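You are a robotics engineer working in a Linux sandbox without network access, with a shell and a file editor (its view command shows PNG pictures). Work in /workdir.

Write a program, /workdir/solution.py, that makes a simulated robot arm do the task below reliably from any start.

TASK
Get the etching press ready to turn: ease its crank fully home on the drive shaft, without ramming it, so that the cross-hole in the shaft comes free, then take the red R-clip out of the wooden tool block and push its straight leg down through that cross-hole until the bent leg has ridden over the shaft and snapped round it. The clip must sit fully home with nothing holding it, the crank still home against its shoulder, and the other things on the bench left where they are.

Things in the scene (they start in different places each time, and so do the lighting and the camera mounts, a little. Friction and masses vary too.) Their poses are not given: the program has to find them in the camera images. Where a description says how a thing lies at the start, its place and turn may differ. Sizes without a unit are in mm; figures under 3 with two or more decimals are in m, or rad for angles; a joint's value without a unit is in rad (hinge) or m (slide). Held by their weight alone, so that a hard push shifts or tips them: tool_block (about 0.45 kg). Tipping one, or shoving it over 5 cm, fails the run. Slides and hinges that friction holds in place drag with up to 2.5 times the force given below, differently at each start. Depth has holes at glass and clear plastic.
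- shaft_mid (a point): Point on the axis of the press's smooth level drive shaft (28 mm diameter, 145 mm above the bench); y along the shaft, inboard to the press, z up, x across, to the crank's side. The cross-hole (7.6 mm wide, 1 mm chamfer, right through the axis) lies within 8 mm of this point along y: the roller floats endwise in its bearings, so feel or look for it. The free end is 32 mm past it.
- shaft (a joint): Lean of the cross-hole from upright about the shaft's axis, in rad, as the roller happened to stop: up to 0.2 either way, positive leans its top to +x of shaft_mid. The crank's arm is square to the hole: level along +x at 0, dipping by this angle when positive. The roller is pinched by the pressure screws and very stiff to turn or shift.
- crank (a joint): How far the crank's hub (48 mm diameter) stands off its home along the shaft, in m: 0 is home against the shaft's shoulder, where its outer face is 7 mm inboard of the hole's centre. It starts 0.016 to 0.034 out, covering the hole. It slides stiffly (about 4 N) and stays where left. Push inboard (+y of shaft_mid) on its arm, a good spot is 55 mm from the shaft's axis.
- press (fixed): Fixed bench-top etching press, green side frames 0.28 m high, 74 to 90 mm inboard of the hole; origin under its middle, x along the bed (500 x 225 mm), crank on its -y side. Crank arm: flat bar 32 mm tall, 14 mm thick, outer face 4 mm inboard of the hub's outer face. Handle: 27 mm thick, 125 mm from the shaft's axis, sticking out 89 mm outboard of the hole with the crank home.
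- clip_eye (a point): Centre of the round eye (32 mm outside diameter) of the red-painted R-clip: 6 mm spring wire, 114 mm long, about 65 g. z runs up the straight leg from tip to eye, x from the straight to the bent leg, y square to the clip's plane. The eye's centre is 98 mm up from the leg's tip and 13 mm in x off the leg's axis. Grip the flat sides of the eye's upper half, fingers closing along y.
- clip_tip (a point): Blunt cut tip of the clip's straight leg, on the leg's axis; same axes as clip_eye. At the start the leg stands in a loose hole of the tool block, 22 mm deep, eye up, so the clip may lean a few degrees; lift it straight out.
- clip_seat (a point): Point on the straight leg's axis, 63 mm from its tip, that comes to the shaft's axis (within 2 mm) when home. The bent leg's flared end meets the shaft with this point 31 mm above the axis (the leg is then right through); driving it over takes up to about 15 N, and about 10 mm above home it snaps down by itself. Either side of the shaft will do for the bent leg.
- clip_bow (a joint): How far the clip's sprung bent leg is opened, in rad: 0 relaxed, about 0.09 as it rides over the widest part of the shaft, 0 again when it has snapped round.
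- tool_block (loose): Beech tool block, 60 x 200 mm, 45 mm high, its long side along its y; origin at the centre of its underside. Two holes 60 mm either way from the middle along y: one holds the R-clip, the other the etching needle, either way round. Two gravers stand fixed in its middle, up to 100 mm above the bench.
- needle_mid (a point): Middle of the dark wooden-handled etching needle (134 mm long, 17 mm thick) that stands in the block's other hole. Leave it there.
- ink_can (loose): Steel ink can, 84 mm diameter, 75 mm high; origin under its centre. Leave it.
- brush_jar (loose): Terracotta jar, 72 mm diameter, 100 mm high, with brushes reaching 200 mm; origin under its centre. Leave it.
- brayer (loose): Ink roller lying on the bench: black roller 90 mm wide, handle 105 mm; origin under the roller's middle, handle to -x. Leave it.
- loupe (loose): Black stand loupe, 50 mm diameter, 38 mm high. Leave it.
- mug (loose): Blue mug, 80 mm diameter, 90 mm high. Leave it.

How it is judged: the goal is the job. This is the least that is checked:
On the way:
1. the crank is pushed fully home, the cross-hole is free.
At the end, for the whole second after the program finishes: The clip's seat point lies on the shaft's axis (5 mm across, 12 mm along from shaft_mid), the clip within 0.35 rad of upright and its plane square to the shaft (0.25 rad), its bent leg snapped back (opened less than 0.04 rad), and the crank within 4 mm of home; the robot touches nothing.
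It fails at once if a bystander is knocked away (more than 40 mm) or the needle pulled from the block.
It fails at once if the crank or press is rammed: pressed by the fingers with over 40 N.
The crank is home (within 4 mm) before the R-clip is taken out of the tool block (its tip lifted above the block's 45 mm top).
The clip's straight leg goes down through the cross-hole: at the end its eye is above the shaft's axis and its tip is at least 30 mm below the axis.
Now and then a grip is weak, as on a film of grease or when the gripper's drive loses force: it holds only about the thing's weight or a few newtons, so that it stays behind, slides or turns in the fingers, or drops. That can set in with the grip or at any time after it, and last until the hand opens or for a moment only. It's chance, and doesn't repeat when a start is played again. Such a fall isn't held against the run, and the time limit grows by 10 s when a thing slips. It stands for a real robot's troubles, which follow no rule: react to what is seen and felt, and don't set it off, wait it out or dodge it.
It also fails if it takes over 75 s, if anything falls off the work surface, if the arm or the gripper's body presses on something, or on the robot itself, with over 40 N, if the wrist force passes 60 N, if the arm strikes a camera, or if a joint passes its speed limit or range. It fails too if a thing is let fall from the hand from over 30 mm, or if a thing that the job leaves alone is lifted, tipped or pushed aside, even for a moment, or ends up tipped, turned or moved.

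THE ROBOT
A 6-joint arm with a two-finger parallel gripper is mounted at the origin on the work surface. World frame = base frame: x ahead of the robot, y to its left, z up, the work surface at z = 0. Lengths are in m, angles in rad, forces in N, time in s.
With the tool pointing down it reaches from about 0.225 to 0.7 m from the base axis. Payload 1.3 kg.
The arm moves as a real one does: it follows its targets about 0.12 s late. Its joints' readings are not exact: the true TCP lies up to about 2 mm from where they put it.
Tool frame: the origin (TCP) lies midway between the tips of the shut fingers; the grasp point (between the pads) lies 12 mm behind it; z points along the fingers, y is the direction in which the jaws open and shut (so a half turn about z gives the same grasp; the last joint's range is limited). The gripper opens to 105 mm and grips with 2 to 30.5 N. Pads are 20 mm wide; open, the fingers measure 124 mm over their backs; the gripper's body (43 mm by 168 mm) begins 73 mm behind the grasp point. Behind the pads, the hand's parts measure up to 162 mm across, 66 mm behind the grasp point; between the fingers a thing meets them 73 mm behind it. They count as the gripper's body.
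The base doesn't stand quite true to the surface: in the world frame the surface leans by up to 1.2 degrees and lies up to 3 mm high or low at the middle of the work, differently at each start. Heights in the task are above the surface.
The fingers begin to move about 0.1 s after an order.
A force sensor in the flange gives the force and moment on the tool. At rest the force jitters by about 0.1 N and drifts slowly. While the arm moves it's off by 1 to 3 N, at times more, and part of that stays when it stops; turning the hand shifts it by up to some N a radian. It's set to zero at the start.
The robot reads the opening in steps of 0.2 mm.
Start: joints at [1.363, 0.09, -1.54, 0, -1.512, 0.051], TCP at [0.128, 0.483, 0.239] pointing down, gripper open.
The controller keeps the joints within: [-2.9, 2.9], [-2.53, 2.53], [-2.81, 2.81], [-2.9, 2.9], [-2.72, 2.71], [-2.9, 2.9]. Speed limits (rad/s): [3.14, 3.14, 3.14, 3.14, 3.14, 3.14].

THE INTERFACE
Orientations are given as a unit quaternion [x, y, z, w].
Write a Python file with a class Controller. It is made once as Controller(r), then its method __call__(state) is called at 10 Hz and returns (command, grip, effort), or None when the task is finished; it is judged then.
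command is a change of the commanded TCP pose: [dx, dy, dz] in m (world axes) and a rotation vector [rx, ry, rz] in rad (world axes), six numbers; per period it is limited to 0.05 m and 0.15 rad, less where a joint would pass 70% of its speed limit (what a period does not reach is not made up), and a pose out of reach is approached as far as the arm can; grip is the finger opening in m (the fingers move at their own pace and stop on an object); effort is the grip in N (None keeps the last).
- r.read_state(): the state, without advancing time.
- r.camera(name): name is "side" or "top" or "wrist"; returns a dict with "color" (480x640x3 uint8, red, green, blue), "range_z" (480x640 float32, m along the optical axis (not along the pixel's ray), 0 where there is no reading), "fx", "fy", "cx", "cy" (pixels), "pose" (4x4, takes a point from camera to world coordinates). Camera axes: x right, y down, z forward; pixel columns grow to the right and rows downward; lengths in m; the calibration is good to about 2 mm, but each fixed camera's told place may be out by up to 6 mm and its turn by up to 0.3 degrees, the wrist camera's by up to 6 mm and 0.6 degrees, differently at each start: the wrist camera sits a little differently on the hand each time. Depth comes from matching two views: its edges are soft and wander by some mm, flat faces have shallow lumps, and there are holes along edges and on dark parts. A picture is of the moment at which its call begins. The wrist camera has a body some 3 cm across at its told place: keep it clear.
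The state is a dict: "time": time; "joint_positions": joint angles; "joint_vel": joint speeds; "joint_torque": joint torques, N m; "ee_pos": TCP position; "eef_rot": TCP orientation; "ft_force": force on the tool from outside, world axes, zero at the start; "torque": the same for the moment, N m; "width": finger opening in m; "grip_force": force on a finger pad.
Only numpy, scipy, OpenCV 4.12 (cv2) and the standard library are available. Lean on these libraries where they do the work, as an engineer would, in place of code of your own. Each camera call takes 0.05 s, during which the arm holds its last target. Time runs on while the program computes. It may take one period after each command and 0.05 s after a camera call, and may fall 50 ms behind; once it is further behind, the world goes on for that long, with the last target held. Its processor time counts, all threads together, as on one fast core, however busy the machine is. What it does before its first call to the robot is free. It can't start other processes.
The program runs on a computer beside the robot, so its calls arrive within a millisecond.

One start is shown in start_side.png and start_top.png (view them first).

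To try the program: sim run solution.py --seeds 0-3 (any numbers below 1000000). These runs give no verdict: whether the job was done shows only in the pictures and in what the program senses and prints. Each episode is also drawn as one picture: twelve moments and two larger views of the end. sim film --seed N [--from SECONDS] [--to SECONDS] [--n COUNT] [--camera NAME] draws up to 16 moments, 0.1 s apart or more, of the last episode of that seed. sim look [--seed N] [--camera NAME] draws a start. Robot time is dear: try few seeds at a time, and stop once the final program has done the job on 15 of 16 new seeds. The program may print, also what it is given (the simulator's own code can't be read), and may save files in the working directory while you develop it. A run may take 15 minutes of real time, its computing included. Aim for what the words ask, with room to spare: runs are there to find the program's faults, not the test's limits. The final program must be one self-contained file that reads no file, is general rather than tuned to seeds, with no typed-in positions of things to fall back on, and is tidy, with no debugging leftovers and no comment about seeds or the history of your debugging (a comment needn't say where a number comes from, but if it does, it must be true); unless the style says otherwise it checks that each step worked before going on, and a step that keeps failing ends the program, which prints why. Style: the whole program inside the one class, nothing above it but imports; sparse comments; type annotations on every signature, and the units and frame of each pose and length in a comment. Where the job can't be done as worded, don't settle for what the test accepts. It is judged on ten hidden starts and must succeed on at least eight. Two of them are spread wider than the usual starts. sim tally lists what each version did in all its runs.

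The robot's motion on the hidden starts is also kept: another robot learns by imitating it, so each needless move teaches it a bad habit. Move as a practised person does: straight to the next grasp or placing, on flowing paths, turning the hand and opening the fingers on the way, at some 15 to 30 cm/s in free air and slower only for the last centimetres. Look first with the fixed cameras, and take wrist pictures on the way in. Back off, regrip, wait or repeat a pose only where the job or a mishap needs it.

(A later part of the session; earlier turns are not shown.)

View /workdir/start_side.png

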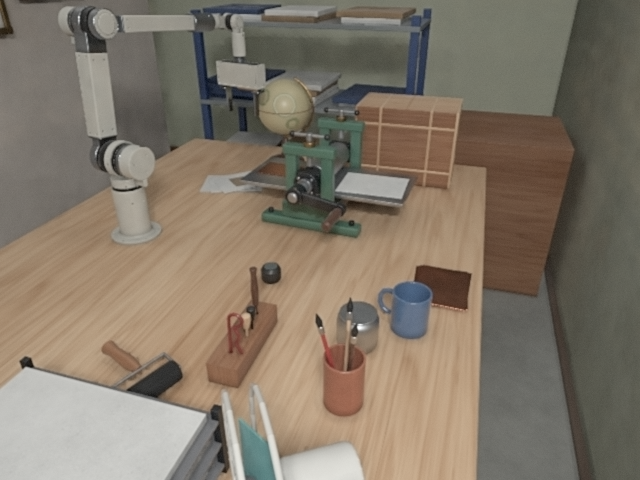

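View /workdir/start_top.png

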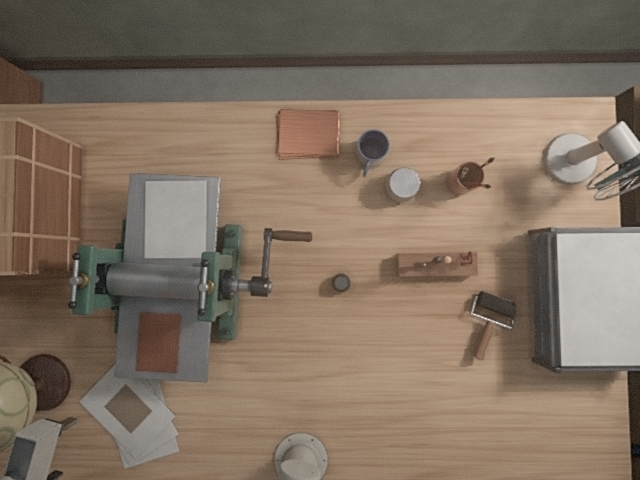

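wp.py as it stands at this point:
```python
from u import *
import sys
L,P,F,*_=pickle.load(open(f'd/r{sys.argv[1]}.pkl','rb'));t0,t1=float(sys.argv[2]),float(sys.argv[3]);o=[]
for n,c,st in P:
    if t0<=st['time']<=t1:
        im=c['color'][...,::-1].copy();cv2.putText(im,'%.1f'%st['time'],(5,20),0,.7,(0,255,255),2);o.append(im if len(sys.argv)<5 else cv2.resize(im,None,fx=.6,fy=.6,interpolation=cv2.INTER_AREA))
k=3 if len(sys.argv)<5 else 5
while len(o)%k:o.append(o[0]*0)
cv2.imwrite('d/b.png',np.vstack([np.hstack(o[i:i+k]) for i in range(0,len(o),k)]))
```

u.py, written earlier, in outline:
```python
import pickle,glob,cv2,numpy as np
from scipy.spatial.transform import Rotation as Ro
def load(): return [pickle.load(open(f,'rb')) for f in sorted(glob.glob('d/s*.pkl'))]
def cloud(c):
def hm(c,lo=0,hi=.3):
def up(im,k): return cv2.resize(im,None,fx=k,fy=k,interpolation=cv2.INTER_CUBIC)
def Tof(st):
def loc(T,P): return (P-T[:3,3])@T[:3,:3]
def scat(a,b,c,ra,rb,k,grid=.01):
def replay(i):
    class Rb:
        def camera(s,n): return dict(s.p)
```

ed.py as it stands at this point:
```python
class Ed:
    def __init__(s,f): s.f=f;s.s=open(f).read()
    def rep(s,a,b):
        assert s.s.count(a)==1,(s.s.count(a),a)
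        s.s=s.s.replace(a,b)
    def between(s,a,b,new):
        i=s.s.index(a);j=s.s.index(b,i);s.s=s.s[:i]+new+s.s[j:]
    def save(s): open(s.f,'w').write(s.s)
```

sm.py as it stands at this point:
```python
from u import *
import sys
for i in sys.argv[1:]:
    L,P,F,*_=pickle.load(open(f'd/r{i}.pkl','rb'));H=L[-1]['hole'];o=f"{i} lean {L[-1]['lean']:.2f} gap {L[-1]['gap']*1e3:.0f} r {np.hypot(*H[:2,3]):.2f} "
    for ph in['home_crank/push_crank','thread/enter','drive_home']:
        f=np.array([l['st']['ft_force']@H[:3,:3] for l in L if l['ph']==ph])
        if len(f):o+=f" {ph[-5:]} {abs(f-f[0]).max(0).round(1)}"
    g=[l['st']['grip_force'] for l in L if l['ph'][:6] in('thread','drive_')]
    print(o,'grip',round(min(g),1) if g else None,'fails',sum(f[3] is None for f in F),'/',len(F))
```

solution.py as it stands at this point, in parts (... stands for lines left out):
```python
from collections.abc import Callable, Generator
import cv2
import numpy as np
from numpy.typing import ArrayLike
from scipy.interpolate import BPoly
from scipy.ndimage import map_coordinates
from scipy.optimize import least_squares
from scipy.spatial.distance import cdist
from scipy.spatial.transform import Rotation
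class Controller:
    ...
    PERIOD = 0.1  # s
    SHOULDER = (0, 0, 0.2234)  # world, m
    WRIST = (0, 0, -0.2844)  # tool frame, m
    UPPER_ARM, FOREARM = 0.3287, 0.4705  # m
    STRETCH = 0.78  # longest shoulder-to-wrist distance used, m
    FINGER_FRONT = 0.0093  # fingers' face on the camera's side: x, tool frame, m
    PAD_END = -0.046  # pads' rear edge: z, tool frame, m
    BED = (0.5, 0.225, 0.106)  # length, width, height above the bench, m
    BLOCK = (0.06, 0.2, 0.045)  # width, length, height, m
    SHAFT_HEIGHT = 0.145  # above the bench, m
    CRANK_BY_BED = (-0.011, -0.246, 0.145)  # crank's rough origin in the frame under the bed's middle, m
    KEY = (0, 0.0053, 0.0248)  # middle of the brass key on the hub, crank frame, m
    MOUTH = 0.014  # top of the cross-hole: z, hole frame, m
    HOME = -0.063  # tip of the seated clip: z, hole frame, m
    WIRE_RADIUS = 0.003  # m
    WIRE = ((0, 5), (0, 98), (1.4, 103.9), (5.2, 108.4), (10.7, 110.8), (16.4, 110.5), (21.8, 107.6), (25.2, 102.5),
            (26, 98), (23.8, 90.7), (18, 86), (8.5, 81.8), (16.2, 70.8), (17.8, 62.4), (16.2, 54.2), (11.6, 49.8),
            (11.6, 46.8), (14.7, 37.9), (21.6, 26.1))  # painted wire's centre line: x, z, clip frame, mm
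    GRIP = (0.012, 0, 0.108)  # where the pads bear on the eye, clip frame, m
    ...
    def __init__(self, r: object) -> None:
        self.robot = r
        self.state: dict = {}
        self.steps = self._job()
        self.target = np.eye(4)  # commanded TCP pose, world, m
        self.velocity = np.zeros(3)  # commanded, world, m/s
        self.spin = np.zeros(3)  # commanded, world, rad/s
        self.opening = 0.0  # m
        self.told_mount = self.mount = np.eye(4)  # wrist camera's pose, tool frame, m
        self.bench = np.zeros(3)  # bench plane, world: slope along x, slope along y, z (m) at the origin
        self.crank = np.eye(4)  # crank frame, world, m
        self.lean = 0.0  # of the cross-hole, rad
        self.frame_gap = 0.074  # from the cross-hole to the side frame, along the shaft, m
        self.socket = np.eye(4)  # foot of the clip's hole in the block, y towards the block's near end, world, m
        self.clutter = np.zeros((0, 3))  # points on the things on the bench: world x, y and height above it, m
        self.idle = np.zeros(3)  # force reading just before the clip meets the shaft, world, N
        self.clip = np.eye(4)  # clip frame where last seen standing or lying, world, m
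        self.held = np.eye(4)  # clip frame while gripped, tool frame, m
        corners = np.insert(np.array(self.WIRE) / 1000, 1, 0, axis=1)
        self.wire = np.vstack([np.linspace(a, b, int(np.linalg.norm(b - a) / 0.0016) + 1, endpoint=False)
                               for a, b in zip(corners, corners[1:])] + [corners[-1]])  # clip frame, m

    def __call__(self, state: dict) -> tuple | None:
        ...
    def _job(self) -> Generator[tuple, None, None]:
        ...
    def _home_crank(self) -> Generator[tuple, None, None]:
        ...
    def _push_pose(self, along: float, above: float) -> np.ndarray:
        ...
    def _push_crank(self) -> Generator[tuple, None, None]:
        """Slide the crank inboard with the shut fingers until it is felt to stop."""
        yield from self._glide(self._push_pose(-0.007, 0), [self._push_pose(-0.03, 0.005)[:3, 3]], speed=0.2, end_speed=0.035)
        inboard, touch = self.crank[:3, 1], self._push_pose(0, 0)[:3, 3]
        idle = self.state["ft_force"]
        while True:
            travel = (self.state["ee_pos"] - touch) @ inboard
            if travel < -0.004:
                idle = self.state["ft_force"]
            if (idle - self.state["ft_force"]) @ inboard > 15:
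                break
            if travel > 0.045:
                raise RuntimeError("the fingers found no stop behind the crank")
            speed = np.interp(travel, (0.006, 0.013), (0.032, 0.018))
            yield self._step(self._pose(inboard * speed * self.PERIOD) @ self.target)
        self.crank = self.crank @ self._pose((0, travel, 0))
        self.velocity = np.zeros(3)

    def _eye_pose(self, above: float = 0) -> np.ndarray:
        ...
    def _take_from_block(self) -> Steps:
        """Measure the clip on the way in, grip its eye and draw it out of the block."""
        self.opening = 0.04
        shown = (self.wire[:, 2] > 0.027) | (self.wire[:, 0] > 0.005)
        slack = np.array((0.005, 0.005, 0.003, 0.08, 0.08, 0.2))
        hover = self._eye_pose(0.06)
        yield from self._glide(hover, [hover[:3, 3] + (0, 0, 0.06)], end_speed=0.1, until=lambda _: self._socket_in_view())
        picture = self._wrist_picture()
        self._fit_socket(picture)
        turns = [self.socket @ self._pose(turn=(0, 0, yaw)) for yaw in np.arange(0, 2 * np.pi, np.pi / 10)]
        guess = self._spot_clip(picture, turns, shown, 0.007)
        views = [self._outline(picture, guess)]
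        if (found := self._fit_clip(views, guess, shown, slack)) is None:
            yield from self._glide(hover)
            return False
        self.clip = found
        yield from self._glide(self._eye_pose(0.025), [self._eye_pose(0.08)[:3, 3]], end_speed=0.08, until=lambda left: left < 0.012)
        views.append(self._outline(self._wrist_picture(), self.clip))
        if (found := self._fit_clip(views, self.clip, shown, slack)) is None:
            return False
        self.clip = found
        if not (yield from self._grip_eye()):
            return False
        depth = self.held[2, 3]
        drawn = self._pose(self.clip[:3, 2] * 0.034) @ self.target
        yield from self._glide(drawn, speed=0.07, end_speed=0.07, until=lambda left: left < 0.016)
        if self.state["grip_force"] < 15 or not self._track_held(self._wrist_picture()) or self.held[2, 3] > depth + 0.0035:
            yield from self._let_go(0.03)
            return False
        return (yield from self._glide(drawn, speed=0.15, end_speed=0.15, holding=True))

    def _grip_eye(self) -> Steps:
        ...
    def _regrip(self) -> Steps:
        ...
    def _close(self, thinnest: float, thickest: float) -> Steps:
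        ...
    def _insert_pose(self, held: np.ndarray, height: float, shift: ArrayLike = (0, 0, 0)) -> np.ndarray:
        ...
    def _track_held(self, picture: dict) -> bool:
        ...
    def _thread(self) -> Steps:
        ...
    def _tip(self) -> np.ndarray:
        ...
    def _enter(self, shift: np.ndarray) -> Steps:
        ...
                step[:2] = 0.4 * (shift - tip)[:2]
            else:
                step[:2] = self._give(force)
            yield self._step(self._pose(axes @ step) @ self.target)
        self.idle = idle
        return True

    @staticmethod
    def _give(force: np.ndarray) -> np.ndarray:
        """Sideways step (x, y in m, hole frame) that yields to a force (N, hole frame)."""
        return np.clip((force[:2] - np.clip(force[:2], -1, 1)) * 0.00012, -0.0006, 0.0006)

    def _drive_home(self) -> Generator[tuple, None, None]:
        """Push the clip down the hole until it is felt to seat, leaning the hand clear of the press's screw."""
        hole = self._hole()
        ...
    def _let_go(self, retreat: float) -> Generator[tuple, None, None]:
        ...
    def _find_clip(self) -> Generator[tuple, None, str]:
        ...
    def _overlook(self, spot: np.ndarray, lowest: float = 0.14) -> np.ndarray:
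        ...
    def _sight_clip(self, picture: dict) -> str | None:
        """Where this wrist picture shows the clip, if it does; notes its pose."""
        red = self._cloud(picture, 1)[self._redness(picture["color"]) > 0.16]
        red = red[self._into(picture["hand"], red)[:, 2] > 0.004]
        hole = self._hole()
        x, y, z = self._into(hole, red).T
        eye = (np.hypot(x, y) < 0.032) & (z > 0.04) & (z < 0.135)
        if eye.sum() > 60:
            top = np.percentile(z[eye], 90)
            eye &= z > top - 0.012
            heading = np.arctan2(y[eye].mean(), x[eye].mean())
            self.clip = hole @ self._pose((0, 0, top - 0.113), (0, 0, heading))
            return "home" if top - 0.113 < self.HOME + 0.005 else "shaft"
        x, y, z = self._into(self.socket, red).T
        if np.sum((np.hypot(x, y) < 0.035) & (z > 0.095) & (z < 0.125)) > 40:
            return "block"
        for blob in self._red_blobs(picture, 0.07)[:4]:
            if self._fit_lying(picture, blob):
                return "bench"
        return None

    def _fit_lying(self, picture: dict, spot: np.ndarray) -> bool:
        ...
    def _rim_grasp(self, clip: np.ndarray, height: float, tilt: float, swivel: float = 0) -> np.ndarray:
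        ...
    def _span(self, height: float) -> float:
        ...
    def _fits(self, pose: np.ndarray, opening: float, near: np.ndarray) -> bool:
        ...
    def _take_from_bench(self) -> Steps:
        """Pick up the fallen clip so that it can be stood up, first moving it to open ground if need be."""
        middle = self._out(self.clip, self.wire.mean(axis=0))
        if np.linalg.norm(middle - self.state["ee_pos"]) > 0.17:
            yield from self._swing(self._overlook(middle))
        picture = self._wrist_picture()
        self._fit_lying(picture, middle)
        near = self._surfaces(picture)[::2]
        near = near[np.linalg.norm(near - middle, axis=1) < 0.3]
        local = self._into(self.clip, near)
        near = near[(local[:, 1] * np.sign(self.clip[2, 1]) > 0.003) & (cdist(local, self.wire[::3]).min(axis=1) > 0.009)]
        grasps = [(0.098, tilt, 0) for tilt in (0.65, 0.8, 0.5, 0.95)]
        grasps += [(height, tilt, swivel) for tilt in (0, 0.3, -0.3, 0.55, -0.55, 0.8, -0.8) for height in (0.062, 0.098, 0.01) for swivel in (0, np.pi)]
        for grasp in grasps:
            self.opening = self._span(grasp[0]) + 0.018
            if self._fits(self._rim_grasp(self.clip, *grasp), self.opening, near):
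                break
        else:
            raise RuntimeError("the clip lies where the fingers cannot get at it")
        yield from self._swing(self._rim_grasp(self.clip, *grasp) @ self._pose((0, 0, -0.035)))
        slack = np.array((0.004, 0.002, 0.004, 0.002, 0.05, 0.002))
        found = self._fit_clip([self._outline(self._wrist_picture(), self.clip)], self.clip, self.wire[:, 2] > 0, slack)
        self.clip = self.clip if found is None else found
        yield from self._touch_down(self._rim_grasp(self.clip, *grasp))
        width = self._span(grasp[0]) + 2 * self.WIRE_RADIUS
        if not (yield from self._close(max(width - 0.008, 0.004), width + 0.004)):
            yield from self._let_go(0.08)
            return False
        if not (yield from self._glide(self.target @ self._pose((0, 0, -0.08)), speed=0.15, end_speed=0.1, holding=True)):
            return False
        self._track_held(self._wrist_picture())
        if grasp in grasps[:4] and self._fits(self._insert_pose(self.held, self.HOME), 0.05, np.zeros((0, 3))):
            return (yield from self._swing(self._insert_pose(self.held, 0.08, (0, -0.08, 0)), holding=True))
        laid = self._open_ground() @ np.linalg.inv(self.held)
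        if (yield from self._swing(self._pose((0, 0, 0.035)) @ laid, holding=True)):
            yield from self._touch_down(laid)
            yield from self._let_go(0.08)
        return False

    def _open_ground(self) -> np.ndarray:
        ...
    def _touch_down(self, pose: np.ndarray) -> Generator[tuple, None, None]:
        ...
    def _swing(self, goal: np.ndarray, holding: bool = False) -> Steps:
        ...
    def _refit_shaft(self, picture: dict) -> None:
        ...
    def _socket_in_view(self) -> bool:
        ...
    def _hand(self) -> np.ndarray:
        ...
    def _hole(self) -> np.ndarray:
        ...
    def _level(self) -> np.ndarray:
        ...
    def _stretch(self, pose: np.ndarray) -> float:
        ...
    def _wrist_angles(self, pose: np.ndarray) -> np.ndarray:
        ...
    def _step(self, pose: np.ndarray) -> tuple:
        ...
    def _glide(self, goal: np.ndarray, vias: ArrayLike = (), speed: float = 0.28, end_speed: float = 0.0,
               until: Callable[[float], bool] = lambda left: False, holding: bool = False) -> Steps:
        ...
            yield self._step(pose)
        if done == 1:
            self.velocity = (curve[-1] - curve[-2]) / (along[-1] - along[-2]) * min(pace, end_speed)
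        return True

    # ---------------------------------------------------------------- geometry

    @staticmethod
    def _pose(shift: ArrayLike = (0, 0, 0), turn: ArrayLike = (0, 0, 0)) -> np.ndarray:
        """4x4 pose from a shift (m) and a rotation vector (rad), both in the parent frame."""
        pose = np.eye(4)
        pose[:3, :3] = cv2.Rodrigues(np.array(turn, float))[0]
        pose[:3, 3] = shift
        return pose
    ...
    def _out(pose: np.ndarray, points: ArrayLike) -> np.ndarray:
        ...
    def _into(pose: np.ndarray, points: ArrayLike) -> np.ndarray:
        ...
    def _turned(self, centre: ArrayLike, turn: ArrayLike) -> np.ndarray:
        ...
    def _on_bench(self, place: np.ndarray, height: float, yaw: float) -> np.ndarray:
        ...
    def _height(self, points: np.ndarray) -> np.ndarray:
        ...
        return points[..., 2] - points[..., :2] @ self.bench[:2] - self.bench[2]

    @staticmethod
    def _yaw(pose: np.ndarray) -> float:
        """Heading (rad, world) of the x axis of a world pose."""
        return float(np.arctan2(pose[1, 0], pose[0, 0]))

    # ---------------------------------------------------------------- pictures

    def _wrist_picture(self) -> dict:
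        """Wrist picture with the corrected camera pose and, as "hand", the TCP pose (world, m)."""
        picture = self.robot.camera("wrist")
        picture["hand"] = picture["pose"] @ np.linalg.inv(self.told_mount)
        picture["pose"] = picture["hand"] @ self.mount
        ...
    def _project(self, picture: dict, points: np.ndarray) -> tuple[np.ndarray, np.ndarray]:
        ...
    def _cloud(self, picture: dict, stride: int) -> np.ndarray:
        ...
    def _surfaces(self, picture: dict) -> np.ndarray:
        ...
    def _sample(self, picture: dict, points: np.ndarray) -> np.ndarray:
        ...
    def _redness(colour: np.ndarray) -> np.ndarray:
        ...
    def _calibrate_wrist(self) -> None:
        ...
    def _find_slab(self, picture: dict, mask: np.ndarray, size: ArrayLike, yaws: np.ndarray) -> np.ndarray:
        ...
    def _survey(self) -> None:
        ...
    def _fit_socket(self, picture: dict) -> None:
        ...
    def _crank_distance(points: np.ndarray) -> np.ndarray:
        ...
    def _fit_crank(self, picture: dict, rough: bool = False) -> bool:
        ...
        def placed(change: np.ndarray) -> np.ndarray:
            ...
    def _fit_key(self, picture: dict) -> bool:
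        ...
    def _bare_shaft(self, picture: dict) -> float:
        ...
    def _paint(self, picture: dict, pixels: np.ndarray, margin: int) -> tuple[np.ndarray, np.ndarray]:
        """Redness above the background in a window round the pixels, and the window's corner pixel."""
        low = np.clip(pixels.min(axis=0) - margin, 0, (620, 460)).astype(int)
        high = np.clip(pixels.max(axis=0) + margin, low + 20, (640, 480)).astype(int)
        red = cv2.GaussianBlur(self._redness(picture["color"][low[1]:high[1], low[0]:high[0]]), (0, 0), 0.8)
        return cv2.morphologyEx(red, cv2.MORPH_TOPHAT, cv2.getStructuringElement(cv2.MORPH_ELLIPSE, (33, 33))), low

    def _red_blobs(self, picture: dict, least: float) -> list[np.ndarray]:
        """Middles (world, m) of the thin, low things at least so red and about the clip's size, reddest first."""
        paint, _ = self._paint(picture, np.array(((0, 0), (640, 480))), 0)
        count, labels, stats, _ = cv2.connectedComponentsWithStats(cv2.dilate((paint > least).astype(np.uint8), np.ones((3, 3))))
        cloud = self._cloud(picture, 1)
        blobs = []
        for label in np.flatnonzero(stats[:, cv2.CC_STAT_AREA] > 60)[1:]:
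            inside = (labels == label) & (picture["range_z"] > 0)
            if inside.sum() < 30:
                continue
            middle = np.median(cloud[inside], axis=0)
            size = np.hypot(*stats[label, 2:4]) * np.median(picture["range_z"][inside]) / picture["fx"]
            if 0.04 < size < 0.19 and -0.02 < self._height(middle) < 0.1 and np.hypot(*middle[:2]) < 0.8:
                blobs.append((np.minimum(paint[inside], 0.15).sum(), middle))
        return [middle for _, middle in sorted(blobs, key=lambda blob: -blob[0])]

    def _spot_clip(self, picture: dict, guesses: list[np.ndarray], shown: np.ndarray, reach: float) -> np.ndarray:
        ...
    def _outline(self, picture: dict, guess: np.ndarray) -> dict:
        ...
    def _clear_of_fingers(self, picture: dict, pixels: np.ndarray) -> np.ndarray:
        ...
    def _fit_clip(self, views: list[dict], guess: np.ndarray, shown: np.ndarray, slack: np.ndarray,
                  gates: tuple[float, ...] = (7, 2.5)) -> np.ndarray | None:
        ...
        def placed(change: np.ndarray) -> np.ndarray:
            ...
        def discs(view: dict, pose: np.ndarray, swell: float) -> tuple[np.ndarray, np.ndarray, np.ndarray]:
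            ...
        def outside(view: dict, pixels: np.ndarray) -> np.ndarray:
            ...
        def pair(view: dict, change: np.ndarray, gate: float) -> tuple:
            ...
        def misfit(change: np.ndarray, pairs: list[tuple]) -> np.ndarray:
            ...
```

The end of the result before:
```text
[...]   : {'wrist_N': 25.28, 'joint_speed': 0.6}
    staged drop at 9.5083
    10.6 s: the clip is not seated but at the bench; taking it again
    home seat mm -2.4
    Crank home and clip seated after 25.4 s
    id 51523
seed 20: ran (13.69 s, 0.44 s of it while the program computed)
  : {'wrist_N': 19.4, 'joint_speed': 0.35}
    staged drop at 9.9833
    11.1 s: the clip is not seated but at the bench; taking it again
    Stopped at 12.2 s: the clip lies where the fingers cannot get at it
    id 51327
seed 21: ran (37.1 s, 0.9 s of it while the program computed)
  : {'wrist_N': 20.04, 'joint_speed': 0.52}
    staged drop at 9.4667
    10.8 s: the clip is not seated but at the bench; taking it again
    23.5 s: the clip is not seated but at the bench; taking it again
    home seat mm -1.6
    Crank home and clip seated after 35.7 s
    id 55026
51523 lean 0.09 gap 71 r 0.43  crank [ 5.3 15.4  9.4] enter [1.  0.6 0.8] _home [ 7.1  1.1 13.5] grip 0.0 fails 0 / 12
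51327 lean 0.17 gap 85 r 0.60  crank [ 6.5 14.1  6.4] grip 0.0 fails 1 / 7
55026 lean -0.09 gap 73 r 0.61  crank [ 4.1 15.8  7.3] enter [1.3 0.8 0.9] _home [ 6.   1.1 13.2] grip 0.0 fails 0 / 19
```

```bash
cd /workdir; python3 lg.py 49889 8.3 15.5 | awk '!/^fit/ || $2<16' | sed 's/tip.*F/F/'; python3 wp.py 51327 9 60; python3 - <<'E'
from u import *
for i in(49889,51523):
    L=pickle.load(open(f'd/r{i}.pkl','rb'))[0]
    m=max(L,key=lambda l:np.linalg.norm(l['st']['ft_force']));print(m['ph'],m['st']['time'],m['st']['ft_force'])
E
```

View /workdir/d/b.png

View /workdir/d/a.png

```text
lean -0.15499469885832753 gap 0.06856655869200026 hole [0.4652 0.0153 0.1435]
 8.39 _from_block/grip_eye/glide v  5 tcp  43.5 -367.6   2.4 F  1.2 -3.2  0.5 w40.0 g0
 8.49 _from_block/grip_eye/glide v  8 tcp  42.3 -368.5  -5.6 F  2.3 -3.2  0.8 w28.0 g0
 8.59 _from_block/grip_eye/glide v 11 tcp  40.1 -367.7 -16.2 F  0.8 -2.7 -0.8 w24.5 g0
 8.69 _from_block/grip_eye/close v  8 tcp  38.3 -366.8 -23.9 F  1.4 -2.6 -0.0 w24.1 g0
 8.79 _from_block/grip_eye/close v  3 tcp  37.9 -366.6 -26.4 F  1.7 -2.8 -0.0 w23.9 g0
 8.89 _from_block/grip_eye/close v  0 tcp  38.3 -366.5 -26.6 F  1.4 -2.9  0.5 w9.9 g0
 8.99 take_from_block/glide      v  0 tcp  38.4 -366.4 -26.6 F  1.5 -2.9  0.3 w5.2 g30
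 9.09 take_from_block/glide      v  0 tcp  38.3 -366.3 -26.6 F  2.5 -2.5 -0.1 w5.2 g30
 9.19 take_from_block/glide      v  2 tcp  36.8 -365.3 -25.0 F  2.1 -2.8 -0.7 w5.2 g30
 9.29 take_from_block/let_go     v  6 tcp  37.8 -365.2 -18.8 F  1.5 -2.7 -0.3 w5.8 g6
 9.39 take_from_block/let_go     v  9 tcp  40.4 -365.7 -10.5 F  0.7 -2.6 -0.7 w5.2 g30
 9.49 ke_from_block/let_go/glide v  5 tcp  42.3 -366.1  -5.4 F  1.3 -2.6  0.1 w19.3 g0
 9.59 ke_from_block/let_go/glide v  2 tcp  42.3 -366.0  -3.4 F  1.1 -2.8 -1.0 w28.6 g0
 9.69 ke_from_block/let_go/glide v  6 tcp  43.0 -365.8   2.6 F  1.1 -2.6 -1.1 w29.9 g0
 9.79 ke_from_block/let_go/glide v 12 tcp  45.8 -366.1  13.8 F  2.5 -3.4  0.0 w29.9 g0
 9.89 take_from_block/glide      v  9 tcp  48.2 -366.3  22.6 F  2.4 -2.7  0.2 w29.9 g0
10.04 take_from_block/glide      v  3 tcp  48.3 -365.9  26.8 F  2.0 -2.3 -0.2 w29.9 g0
10.14 take_from_block/glide      v  6 tcp  48.5 -365.5  32.5 F  1.0 -3.6  0.2 w38.1 g0
10.24 take_from_block/glide      v 12 tcp  51.3 -365.8  43.7 F  1.5 -3.1  1.5 w39.8 g0
10.34 take_from_block/glide      v  3 tcp  52.7 -366.0  46.8 F  0.5 -2.4 -0.6 w40.0 g0
10.44 take_from_block/glide      v  6 tcp  52.4 -366.3  41.0 F  1.5 -2.7  0.4 w40.0 g0
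10.59 take_from_block/glide      v  5 tcp  50.3 -365.9  34.0 F  0.6 -1.6  1.0 w40.0 g0
10.69 take_from_block/glide      v  7 tcp  53.8 -368.2  28.8 F  1.6 -2.5 -0.0 w40.0 g0
10.79 take_from_block/glide      v 10 tcp  57.6 -371.4  20.6 F  2.3 -2.8  0.2 w40.0 g0
10.89 _from_block/grip_eye/glide v 12 tcp  56.5 -372.7   8.8 F  3.0 -2.5 -1.4 w40.0 g0
11.04 _from_block/grip_eye/glide v 10 tcp  50.5 -372.3  -4.3 F  1.1 -1.5 -1.0 w40.0 g0
11.14 _from_block/grip_eye/glide v  7 tcp  48.1 -372.0 -10.5 F  1.3 -1.7  0.1 w28.0 g0
11.24 _from_block/grip_eye/glide v 10 tcp  44.2 -372.4 -19.7 F  2.0 -1.5  0.3 w24.5 g0
11.34 _from_block/grip_eye/close v  8 tcp  40.1 -373.2 -26.6 F  1.8 -2.9 -0.6 w24.1 g0
11.44 _from_block/grip_eye/close v  3 tcp  38.1 -373.6 -29.1 F  1.7 -2.9 -1.1 w23.9 g0
11.54 _from_block/grip_eye/close v  1 tcp  37.3 -373.6 -30.2 F  1.5 -2.1 -0.6 w9.9 g0
11.64 take_from_block/glide      v  0 tcp  37.1 -373.7 -30.4 F  1.7 -2.5  0.3 w5.2 g30
11.74 take_from_block/glide      v  0 tcp  37.0 -373.7 -30.3 F  1.6 -2.7 -0.7 w5.2 g30
11.84 take_from_block/glide      v  3 tcp  38.1 -373.8 -27.1 F  1.1 -2.2 -1.4 w5.2 g30
11.94 take_from_block/let_go     v  7 tcp  42.0 -374.8 -21.0 F -0.3 -2.6 -2.1 w5.2 g30
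12.09 take_from_block/let_go     v  6 tcp  47.1 -376.3 -13.9 F  0.4 -2.2 -1.5 w5.2 g30
12.19 ke_from_block/let_go/glide v  2 tcp  47.8 -376.5 -11.9 F  1.6 -3.0 -0.6 w19.3 g0
12.29 ke_from_block/let_go/glide v  1 tcp  48.0 -376.3 -10.5 F  0.7 -2.7 -1.3 w28.6 g0
12.39 ke_from_block/let_go/glide v  7 tcp  51.5 -376.5  -4.8 F  1.4 -2.2 -0.2 w29.9 g0
12.49 ke_from_block/let_go/glide v 11 tcp  57.9 -377.4   4.2 F  1.3 -2.4 -1.1 w29.9 g0
12.59 take_from_block/glide      v  8 tcp  62.8 -378.1  11.0 F  1.2 -2.4 -0.4 w29.9 g0
12.74 take_from_block/glide      v  3 tcp  64.5 -377.9  14.6 F  1.9 -2.1 -1.4 w29.9 g0
12.84 take_from_block/glide      v  6 tcp  65.3 -377.6  20.6 F  0.8 -2.6 -2.5 w38.1 g0
12.94 take_from_block/glide      v 11 tcp  68.7 -378.2  31.5 F  1.9 -2.6 -1.4 w39.8 g0
13.04 take_from_block/glide      v  3 tcp  70.9 -379.0  32.9 F  0.6 -2.2  0.3 w40.0 g0
13.14 take_from_block/glide      v  9 tcp  70.2 -379.6  23.8 F  1.4 -2.4 -1.2 w40.0 g0
13.29 take_from_block/glide      v  5 tcp  68.2 -379.0  16.0 F  2.2 -3.2 -1.5 w40.0 g0
13.39 take_from_block/glide      v  6 tcp  65.3 -374.3  12.7 F  0.8 -2.9 -2.5 w40.0 g0
13.49 take_from_block/glide      v  7 tcp  62.2 -367.8  14.5 F  1.3 -2.9 -2.1 w40.0 g0
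13.59 take_from_block/glide      v  8 tcp  58.3 -361.2  14.2 F  1.7 -3.4 -1.6 w40.0 g0
13.69 _from_block/grip_eye/glide v  8 tcp  53.8 -357.6   9.4 F  1.1 -3.1 -0.9 w40.0 g0
13.84 _from_block/grip_eye/glide v  7 tcp  50.0 -356.2   0.4 F  1.5 -3.2  0.3 w40.0 g0
13.94 _from_block/grip_eye/glide v  8 tcp  47.5 -356.1  -7.6 F  1.1 -1.6  0.3 w28.0 g0
14.04 _from_block/grip_eye/glide v 10 tcp  44.6 -355.8 -16.7 F  0.7 -2.1 -1.0 w24.5 g0
14.14 _from_block/grip_eye/glide v  6 tcp  44.3 -356.7 -22.2 F  2.1 -2.6 -0.8 w24.1 g0
14.24 _from_block/grip_eye/close v  6 tcp  42.9 -357.7 -28.1 F  1.9 -3.6  0.4 w23.9 g0
14.34 _from_block/grip_eye/close v  3 tcp  41.7 -358.2 -31.1 F  2.1 -3.1 -0.2 w23.9 g0
14.44 _from_block/grip_eye/close v  1 tcp  41.6 -358.5 -31.5 F  1.8 -2.7  0.4 w9.9 g0
14.54 take_from_block/glide      v  0 tcp  41.5 -358.7 -31.5 F  2.0 -2.8  0.8 w5.2 g30
14.64 take_from_block/glide      v  0 tcp  41.4 -358.7 -31.5 F  2.4 -3.3 -0.1 w5.2 g30
14.74 take_from_block/glide      v  2 tcp  39.4 -357.8 -30.4 F  2.4 -4.3 -1.6 w5.2 g30
14.84 take_from_block/glide      v  6 tcp  39.9 -357.5 -24.5 F  2.2 -3.1 -0.7 w5.2 g30
14.99 thread/glide               v  8 tcp  43.2 -357.2 -12.7 F  2.3 -2.9 -1.4 w5.2 g30
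15.09 thread/glide               v 12 tcp  45.6 -355.5  -0.8 F  3.6 -3.6 -1.4 w5.2 g30
15.19 thread/glide               v 20 tcp  49.3 -352.5  19.1 F  2.5 -1.8 -1.9 w5.2 g30
15.29 thread/glide               v 26 tcp  52.6 -345.5  44.3 F  2.2 -4.1 -1.4 w5.2 g30
15.39 thread/glide               v 28 tcp  54.5 -333.2  69.4 F  3.1 -2.8  1.6 w5.2 g30
15.49 thread/glide               v 29 tcp  55.7 -316.3  92.4 F  1.8 -3.9  0.2 w5.2 g30
fit 10.89 True in hand [  -3.6    6.8 -141. ] [-179.5   -8.3   -4.9] hole [462.6  14.3 143.6]
fit 11.94 True in hand [  28.4    3.3 -100.9] [176.3   8.7  -3.4] hole [462.6  14.3 143.6]
fit 11.94 True in hand [  26.9    4.  -109.3] [173.    7.1  -3.9] hole [462.6  14.3 143.6]
fit 11.94 True in hand [  25.9    4.5 -115.3] [172.9   6.2  -4. ] hole [462.6  14.3 143.6]
fit 13.14 True in hand [  28.    -0.  -154.7] [-11.4 -21.2  -6.3] hole [462.6  14.3 143.6]
fit 13.69 True in hand [  -0.2   -2.6 -139.1] [-2.7 -6.7 -2.2] hole [462.6  14.3 143.6]
fit 14.84 True in hand [-11.9  -0.1 -94. ] [-0.9  0.3  0.2] hole [462.6  14.3 143.6]
take_from_bench/let_go/glide 30.8833 [-18.2704   0.6568  21.3417]
home_crank/glide 5.1083 [-10.052  -19.1638  13.2074]
```

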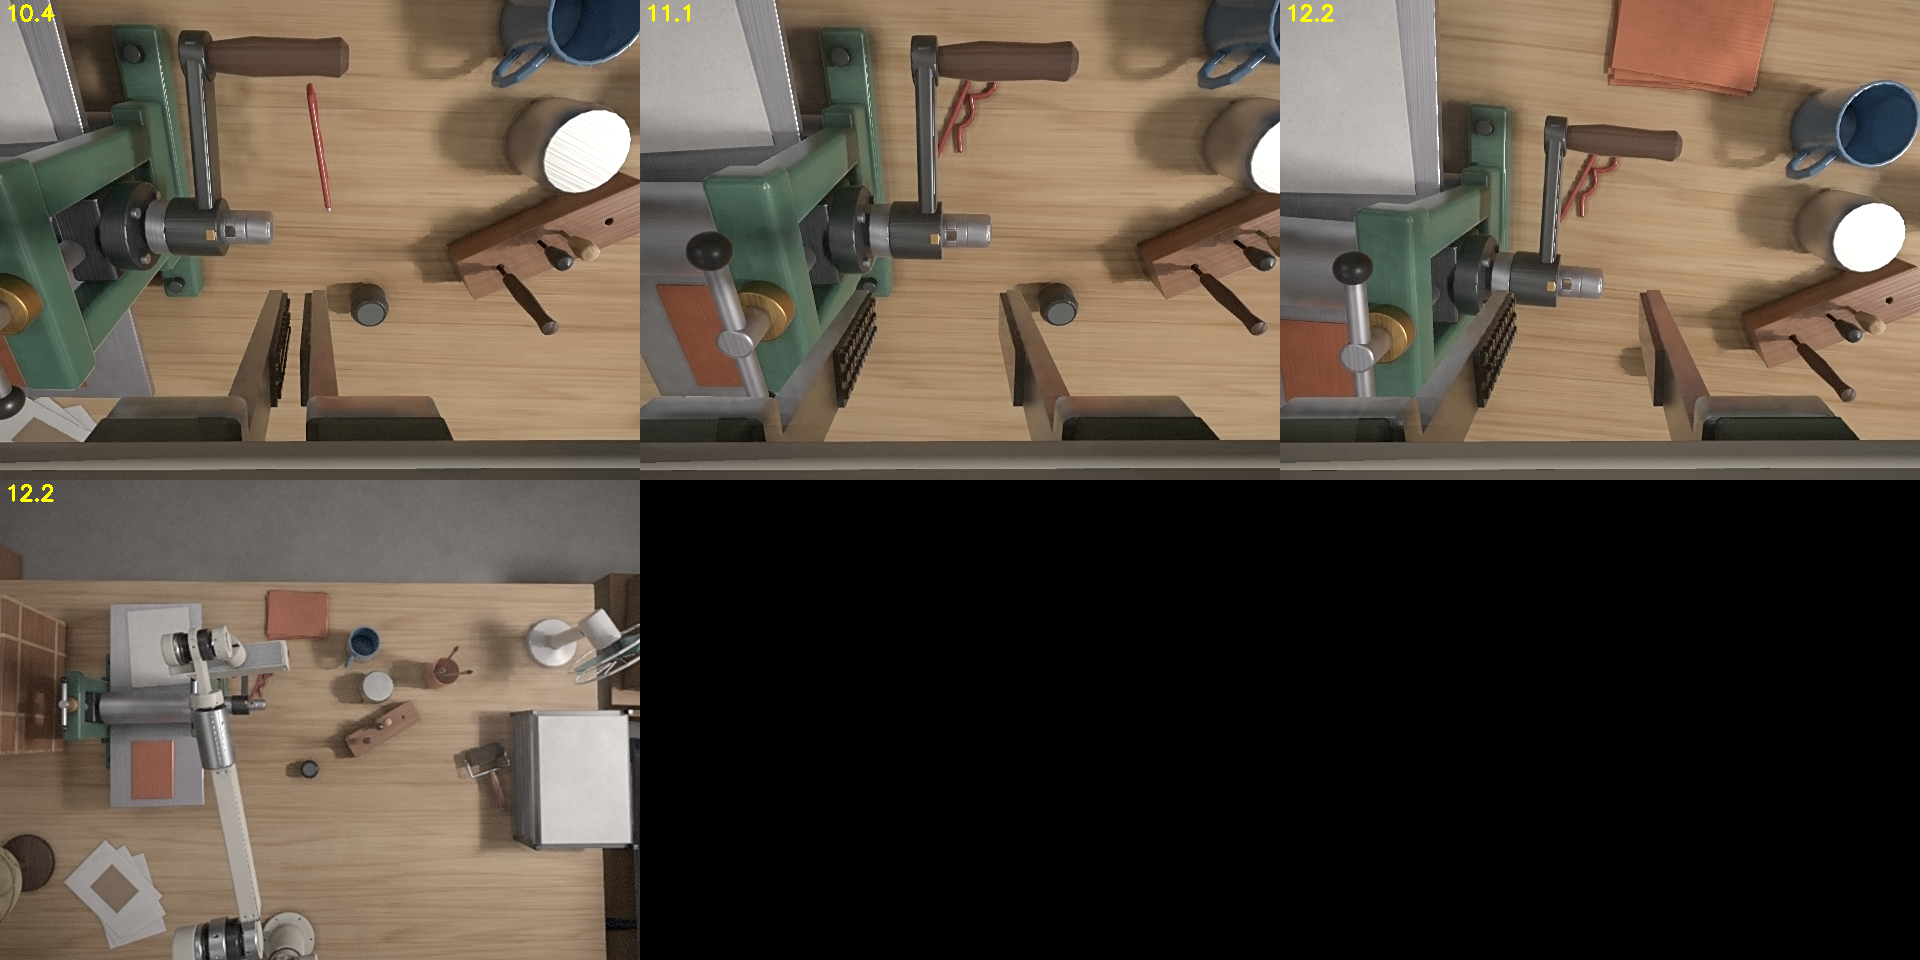

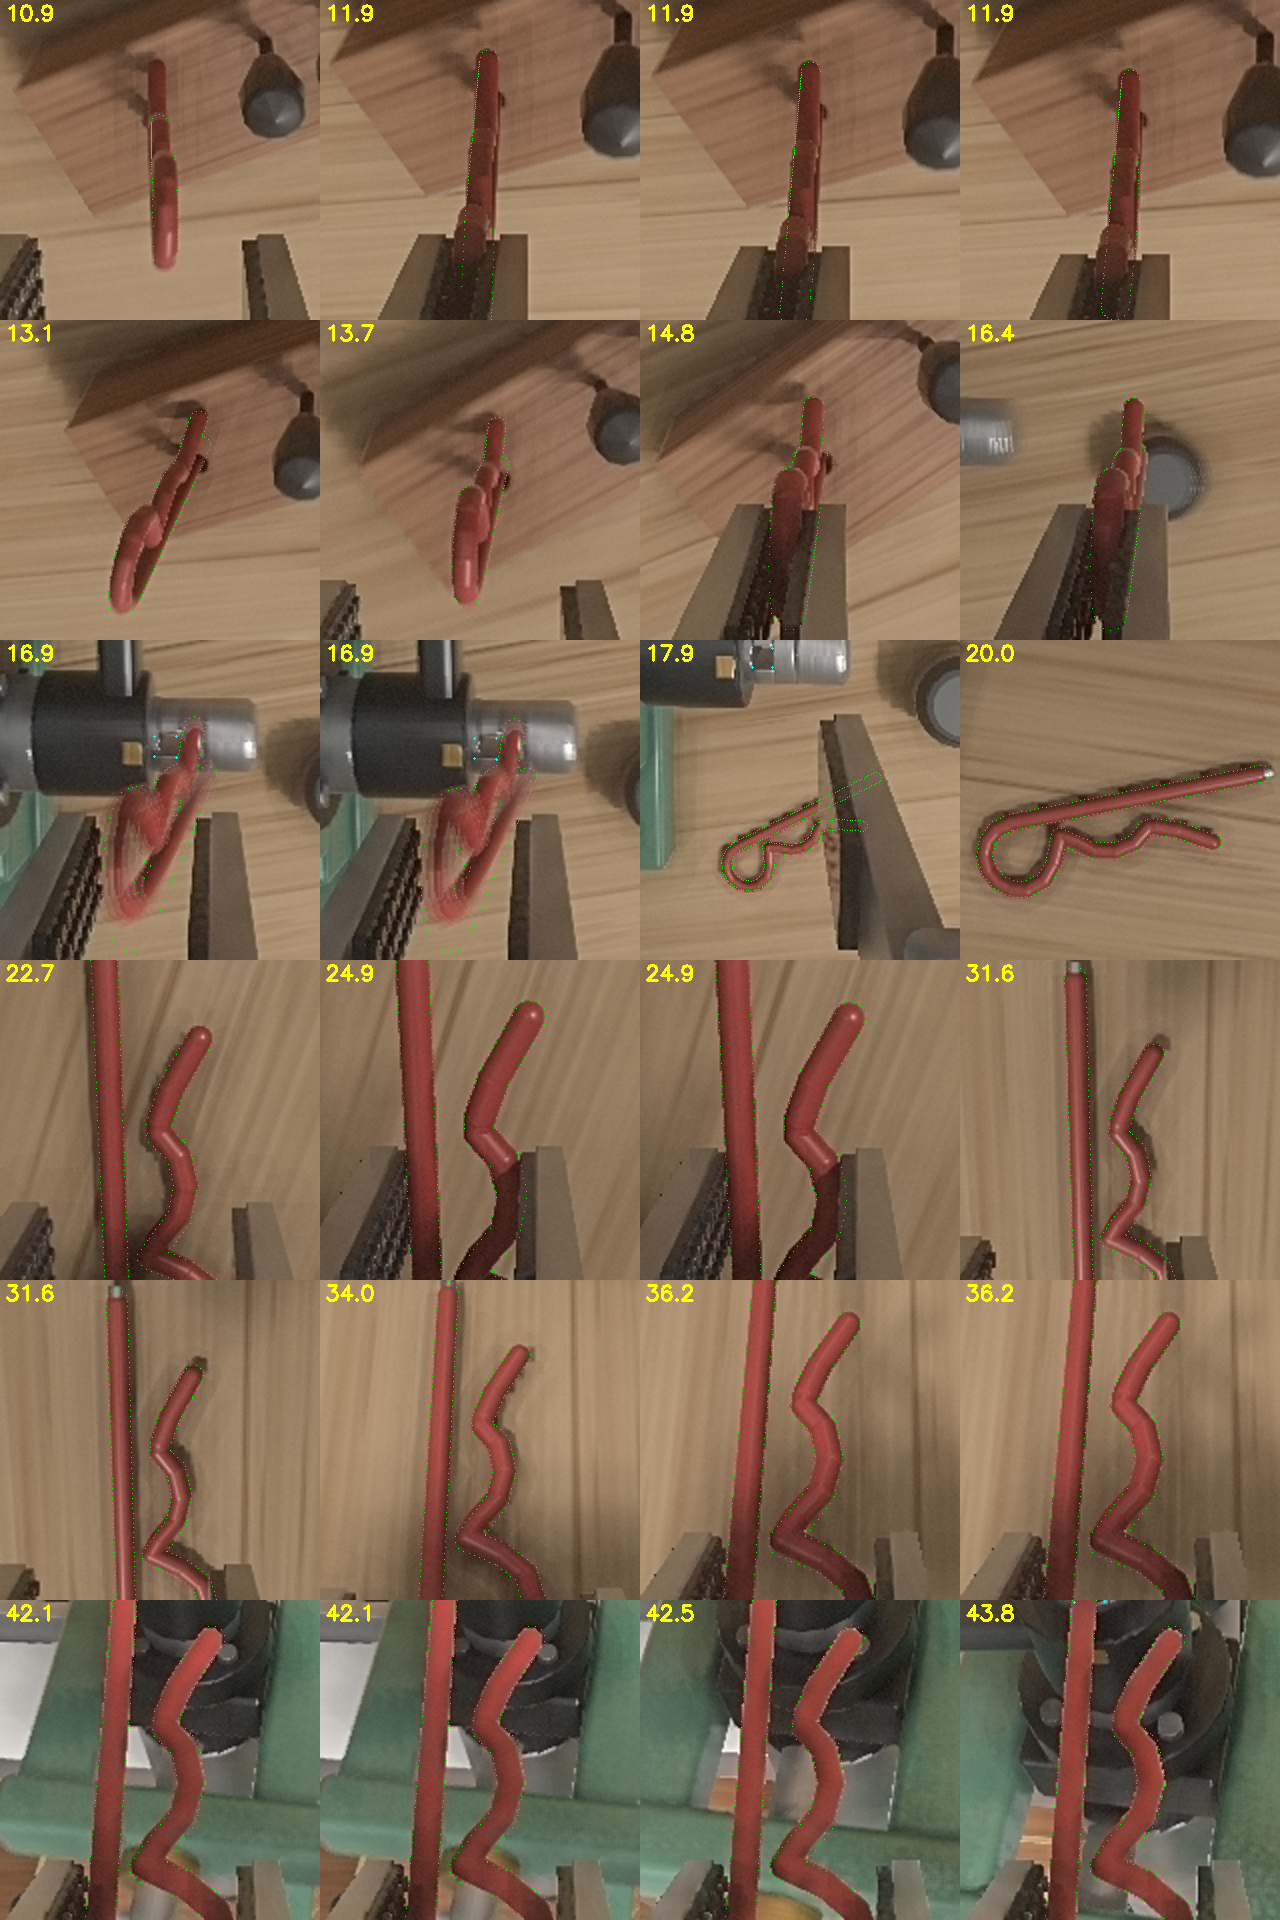

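```bash
cd /workdir; python3 - <<'E'
from ed import Ed
t=Ed('top.py');p=Ed('perc.py')
t.rep('''        turns = [self.socket @ self._pose(turn=(0, 0, yaw)) for yaw in np.arange(0, 2 * np.pi, np.pi / 10)]
''','''        eye = self._eye_points(picture, self.socket, 0.09, 0.13)
        yaws = np.arange(0, 2 * np.pi, np.pi / 10)
        yaws = yaws[np.cos(yaws - self._bearing(eye)) > 0.3] if len(eye) > 15 else yaws
        turns = [self.socket @ self._pose(turn=(0, 0, yaw)) for yaw in yaws]
''')
t.rep('''        depth = self.held[2, 3]
        drawn = self._pose(self.clip[:3, 2] * 0.034) @ self.target
''','''        gripped, depth, idle = self.target, self.held[2, 3], self.state["ft_force"]
        drawn = self._pose(self.clip[:3, 2] * 0.034) @ gripped
''')
t.rep('''            yield from self._let_go(0.03)
''','''            self.velocity = np.zeros(3)
            yield from self._glide(gripped, speed=0.025, until=lambda _: self.state["ft_force"][2] - idle[2] > 4)
            yield from self._let_go(0.05)
''')
t.between('''        red = self._cloud(picture, 1)[self._redness(picture["color"]) > 0.16]''',"        for blob in",'''        eye = self._eye_points(picture, self._hole(), 0.04, 0.135)
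        if len(eye) > 50:
            tip = np.percentile(eye[:, 2], 85) - 0.113
            self.clip = self._hole() @ self._pose((0, 0, tip), (0, 0, self._bearing(eye)))
            return "home" if tip < self.HOME + 0.005 else "shaft"
        if len(self._eye_points(picture, self.socket, 0.09, 0.13)) > 40:
            return "block"
''')
t.rep('''            yield from self._touch_down(laid)
''','''            yield from self._touch_down(laid)
            yield from self._glide(self._pose((0, 0, 0.003)) @ self.target)
''')
p.rep('''    def _red_blobs(''','''    def _eye_points(self, picture: dict, frame: np.ndarray, low: float, high: float) -> np.ndarray:
        """Topmost red points (m, in the given frame) round the z axis of a world frame, between two heights (m)."""
        rows, columns = np.nonzero(self._redness(picture["color"][::2, ::2]) > 0.15)
        red = self._cloud(picture, 2)[rows, columns]
        red = self._into(frame, red[self._into(picture["hand"], red)[:, 2] > 0.004])
        red = red[(np.hypot(red[:, 0], red[:, 1]) < 0.038) & (red[:, 2] > low) & (red[:, 2] < high)]
        return red[red[:, 2] > np.percentile(red[:, 2], 90) - 0.012] if len(red) else red

    @staticmethod
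    def _bearing(points: np.ndarray) -> float:
        """Direction (rad) of the points' middle about the z axis of their frame."""
        return float(np.arctan2(points[:, 1].mean(), points[:, 0].mean()))

    def _red_blobs(''')
p.between("    @staticmethod\n    def _yaw","    # ---------------------------------------------------------------- pictures","")
t.s=t.s.replace("len(eye) > 15","len(eye) > 5").replace("len(eye) > 50","len(eye) > 20").replace("0.09, 0.13)) > 40","0.09, 0.13)) > 10")
t.save();p.save()
E
cat top.py perc.py > solution.py; cat > v.py <<'E'
from u import *
import time
for f in sorted(glob.glob('d/r*.pkl')):
    i=f[3:-4];c,L,P,pic=replay(i);F=pickle.load(open(f,'rb'))[2]
    if not F or len(F)==24: continue
    c._fit_crank(pic(2),True);p=pic(4);c._fit_socket(p);t=time.process_time();e=c._eye_points(p,c.socket,.09,.13);t=time.process_time()-t;M=np.linalg.inv(c.socket)@F[1][3]
    o=f"{i} n {len(e)} err {np.angle(np.exp(1j*(c._bearing(e)-np.arctan2(M[1,0],M[0,0])))):.2f} r {np.hypot(*e[:,:2].mean(0))*1e3:.0f} t {t:.3f}"
    k=max(k for k,p in enumerate(P) if p[0]=='wrist');c.crank=L[-1]['hole']@c._pose((0,.007,0));p=pic(k);e=c._eye_points(p,c._hole(),.04,.135)
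    print(o,'end',len(e),round(np.percentile(e[:,2],85)*1e3-50,1) if len(e) else None)
E
OMP_NUM_THREADS=1 python3 v.py
```

```text
48110 n 106 err -0.00 r 17 t 0.002 end 112 -0.6
49307 n 49 err -0.11 r 14 t 0.002 end 111 -2.5
49525 n 65 err -0.20 r 17 t 0.002 end 107 -0.3
49554 n 50 err -0.03 r 18 t 0.002 end 113 -0.6
49905 n 90 err 0.02 r 19 t 0.002 end 138 -1.3
50297 n 82 err 0.11 r 17 t 0.002 end 95 -0.6
50644 n 65 err 0.09 r 18 t 0.002 end 105 -0.8
51082 n 54 err -0.02 r 17 t 0.002 end 117 -0.5
51203 n 61 err -0.04 r 17 t 0.002 end 97 -1.3
51327 n 84 err -0.03 r 17 t 0.002 end 0 None
51396 n 98 err -0.02 r 18 t 0.002 end 128 -0.1
51523 n 35 err -0.11 r 17 t 0.002 end 114 -2.8
51551 n 45 err -0.07 r 16 t 0.002 end 104 -3.0
51701 n 48 err 0.03 r 18 t 0.002 end 103 -0.5
52348 n 72 err 0.04 r 18 t 0.002 end 92 -1.3
52846 n 91 err 0.01 r 18 t 0.002 end 123 -0.6
53676 n 67 err -0.04 r 17 t 0.002 end 129 -1.6
54511 n 63 err -0.02 r 17 t 0.002 end 117 -2.3
55020 n 101 err 0.02 r 18 t 0.002 end 98 -2.3
55026 n 64 err 0.08 r 18 t 0.002 end 117 -1.9
55112 n 60 err -0.10 r 16 t 0.002 end 104 -1.1
```

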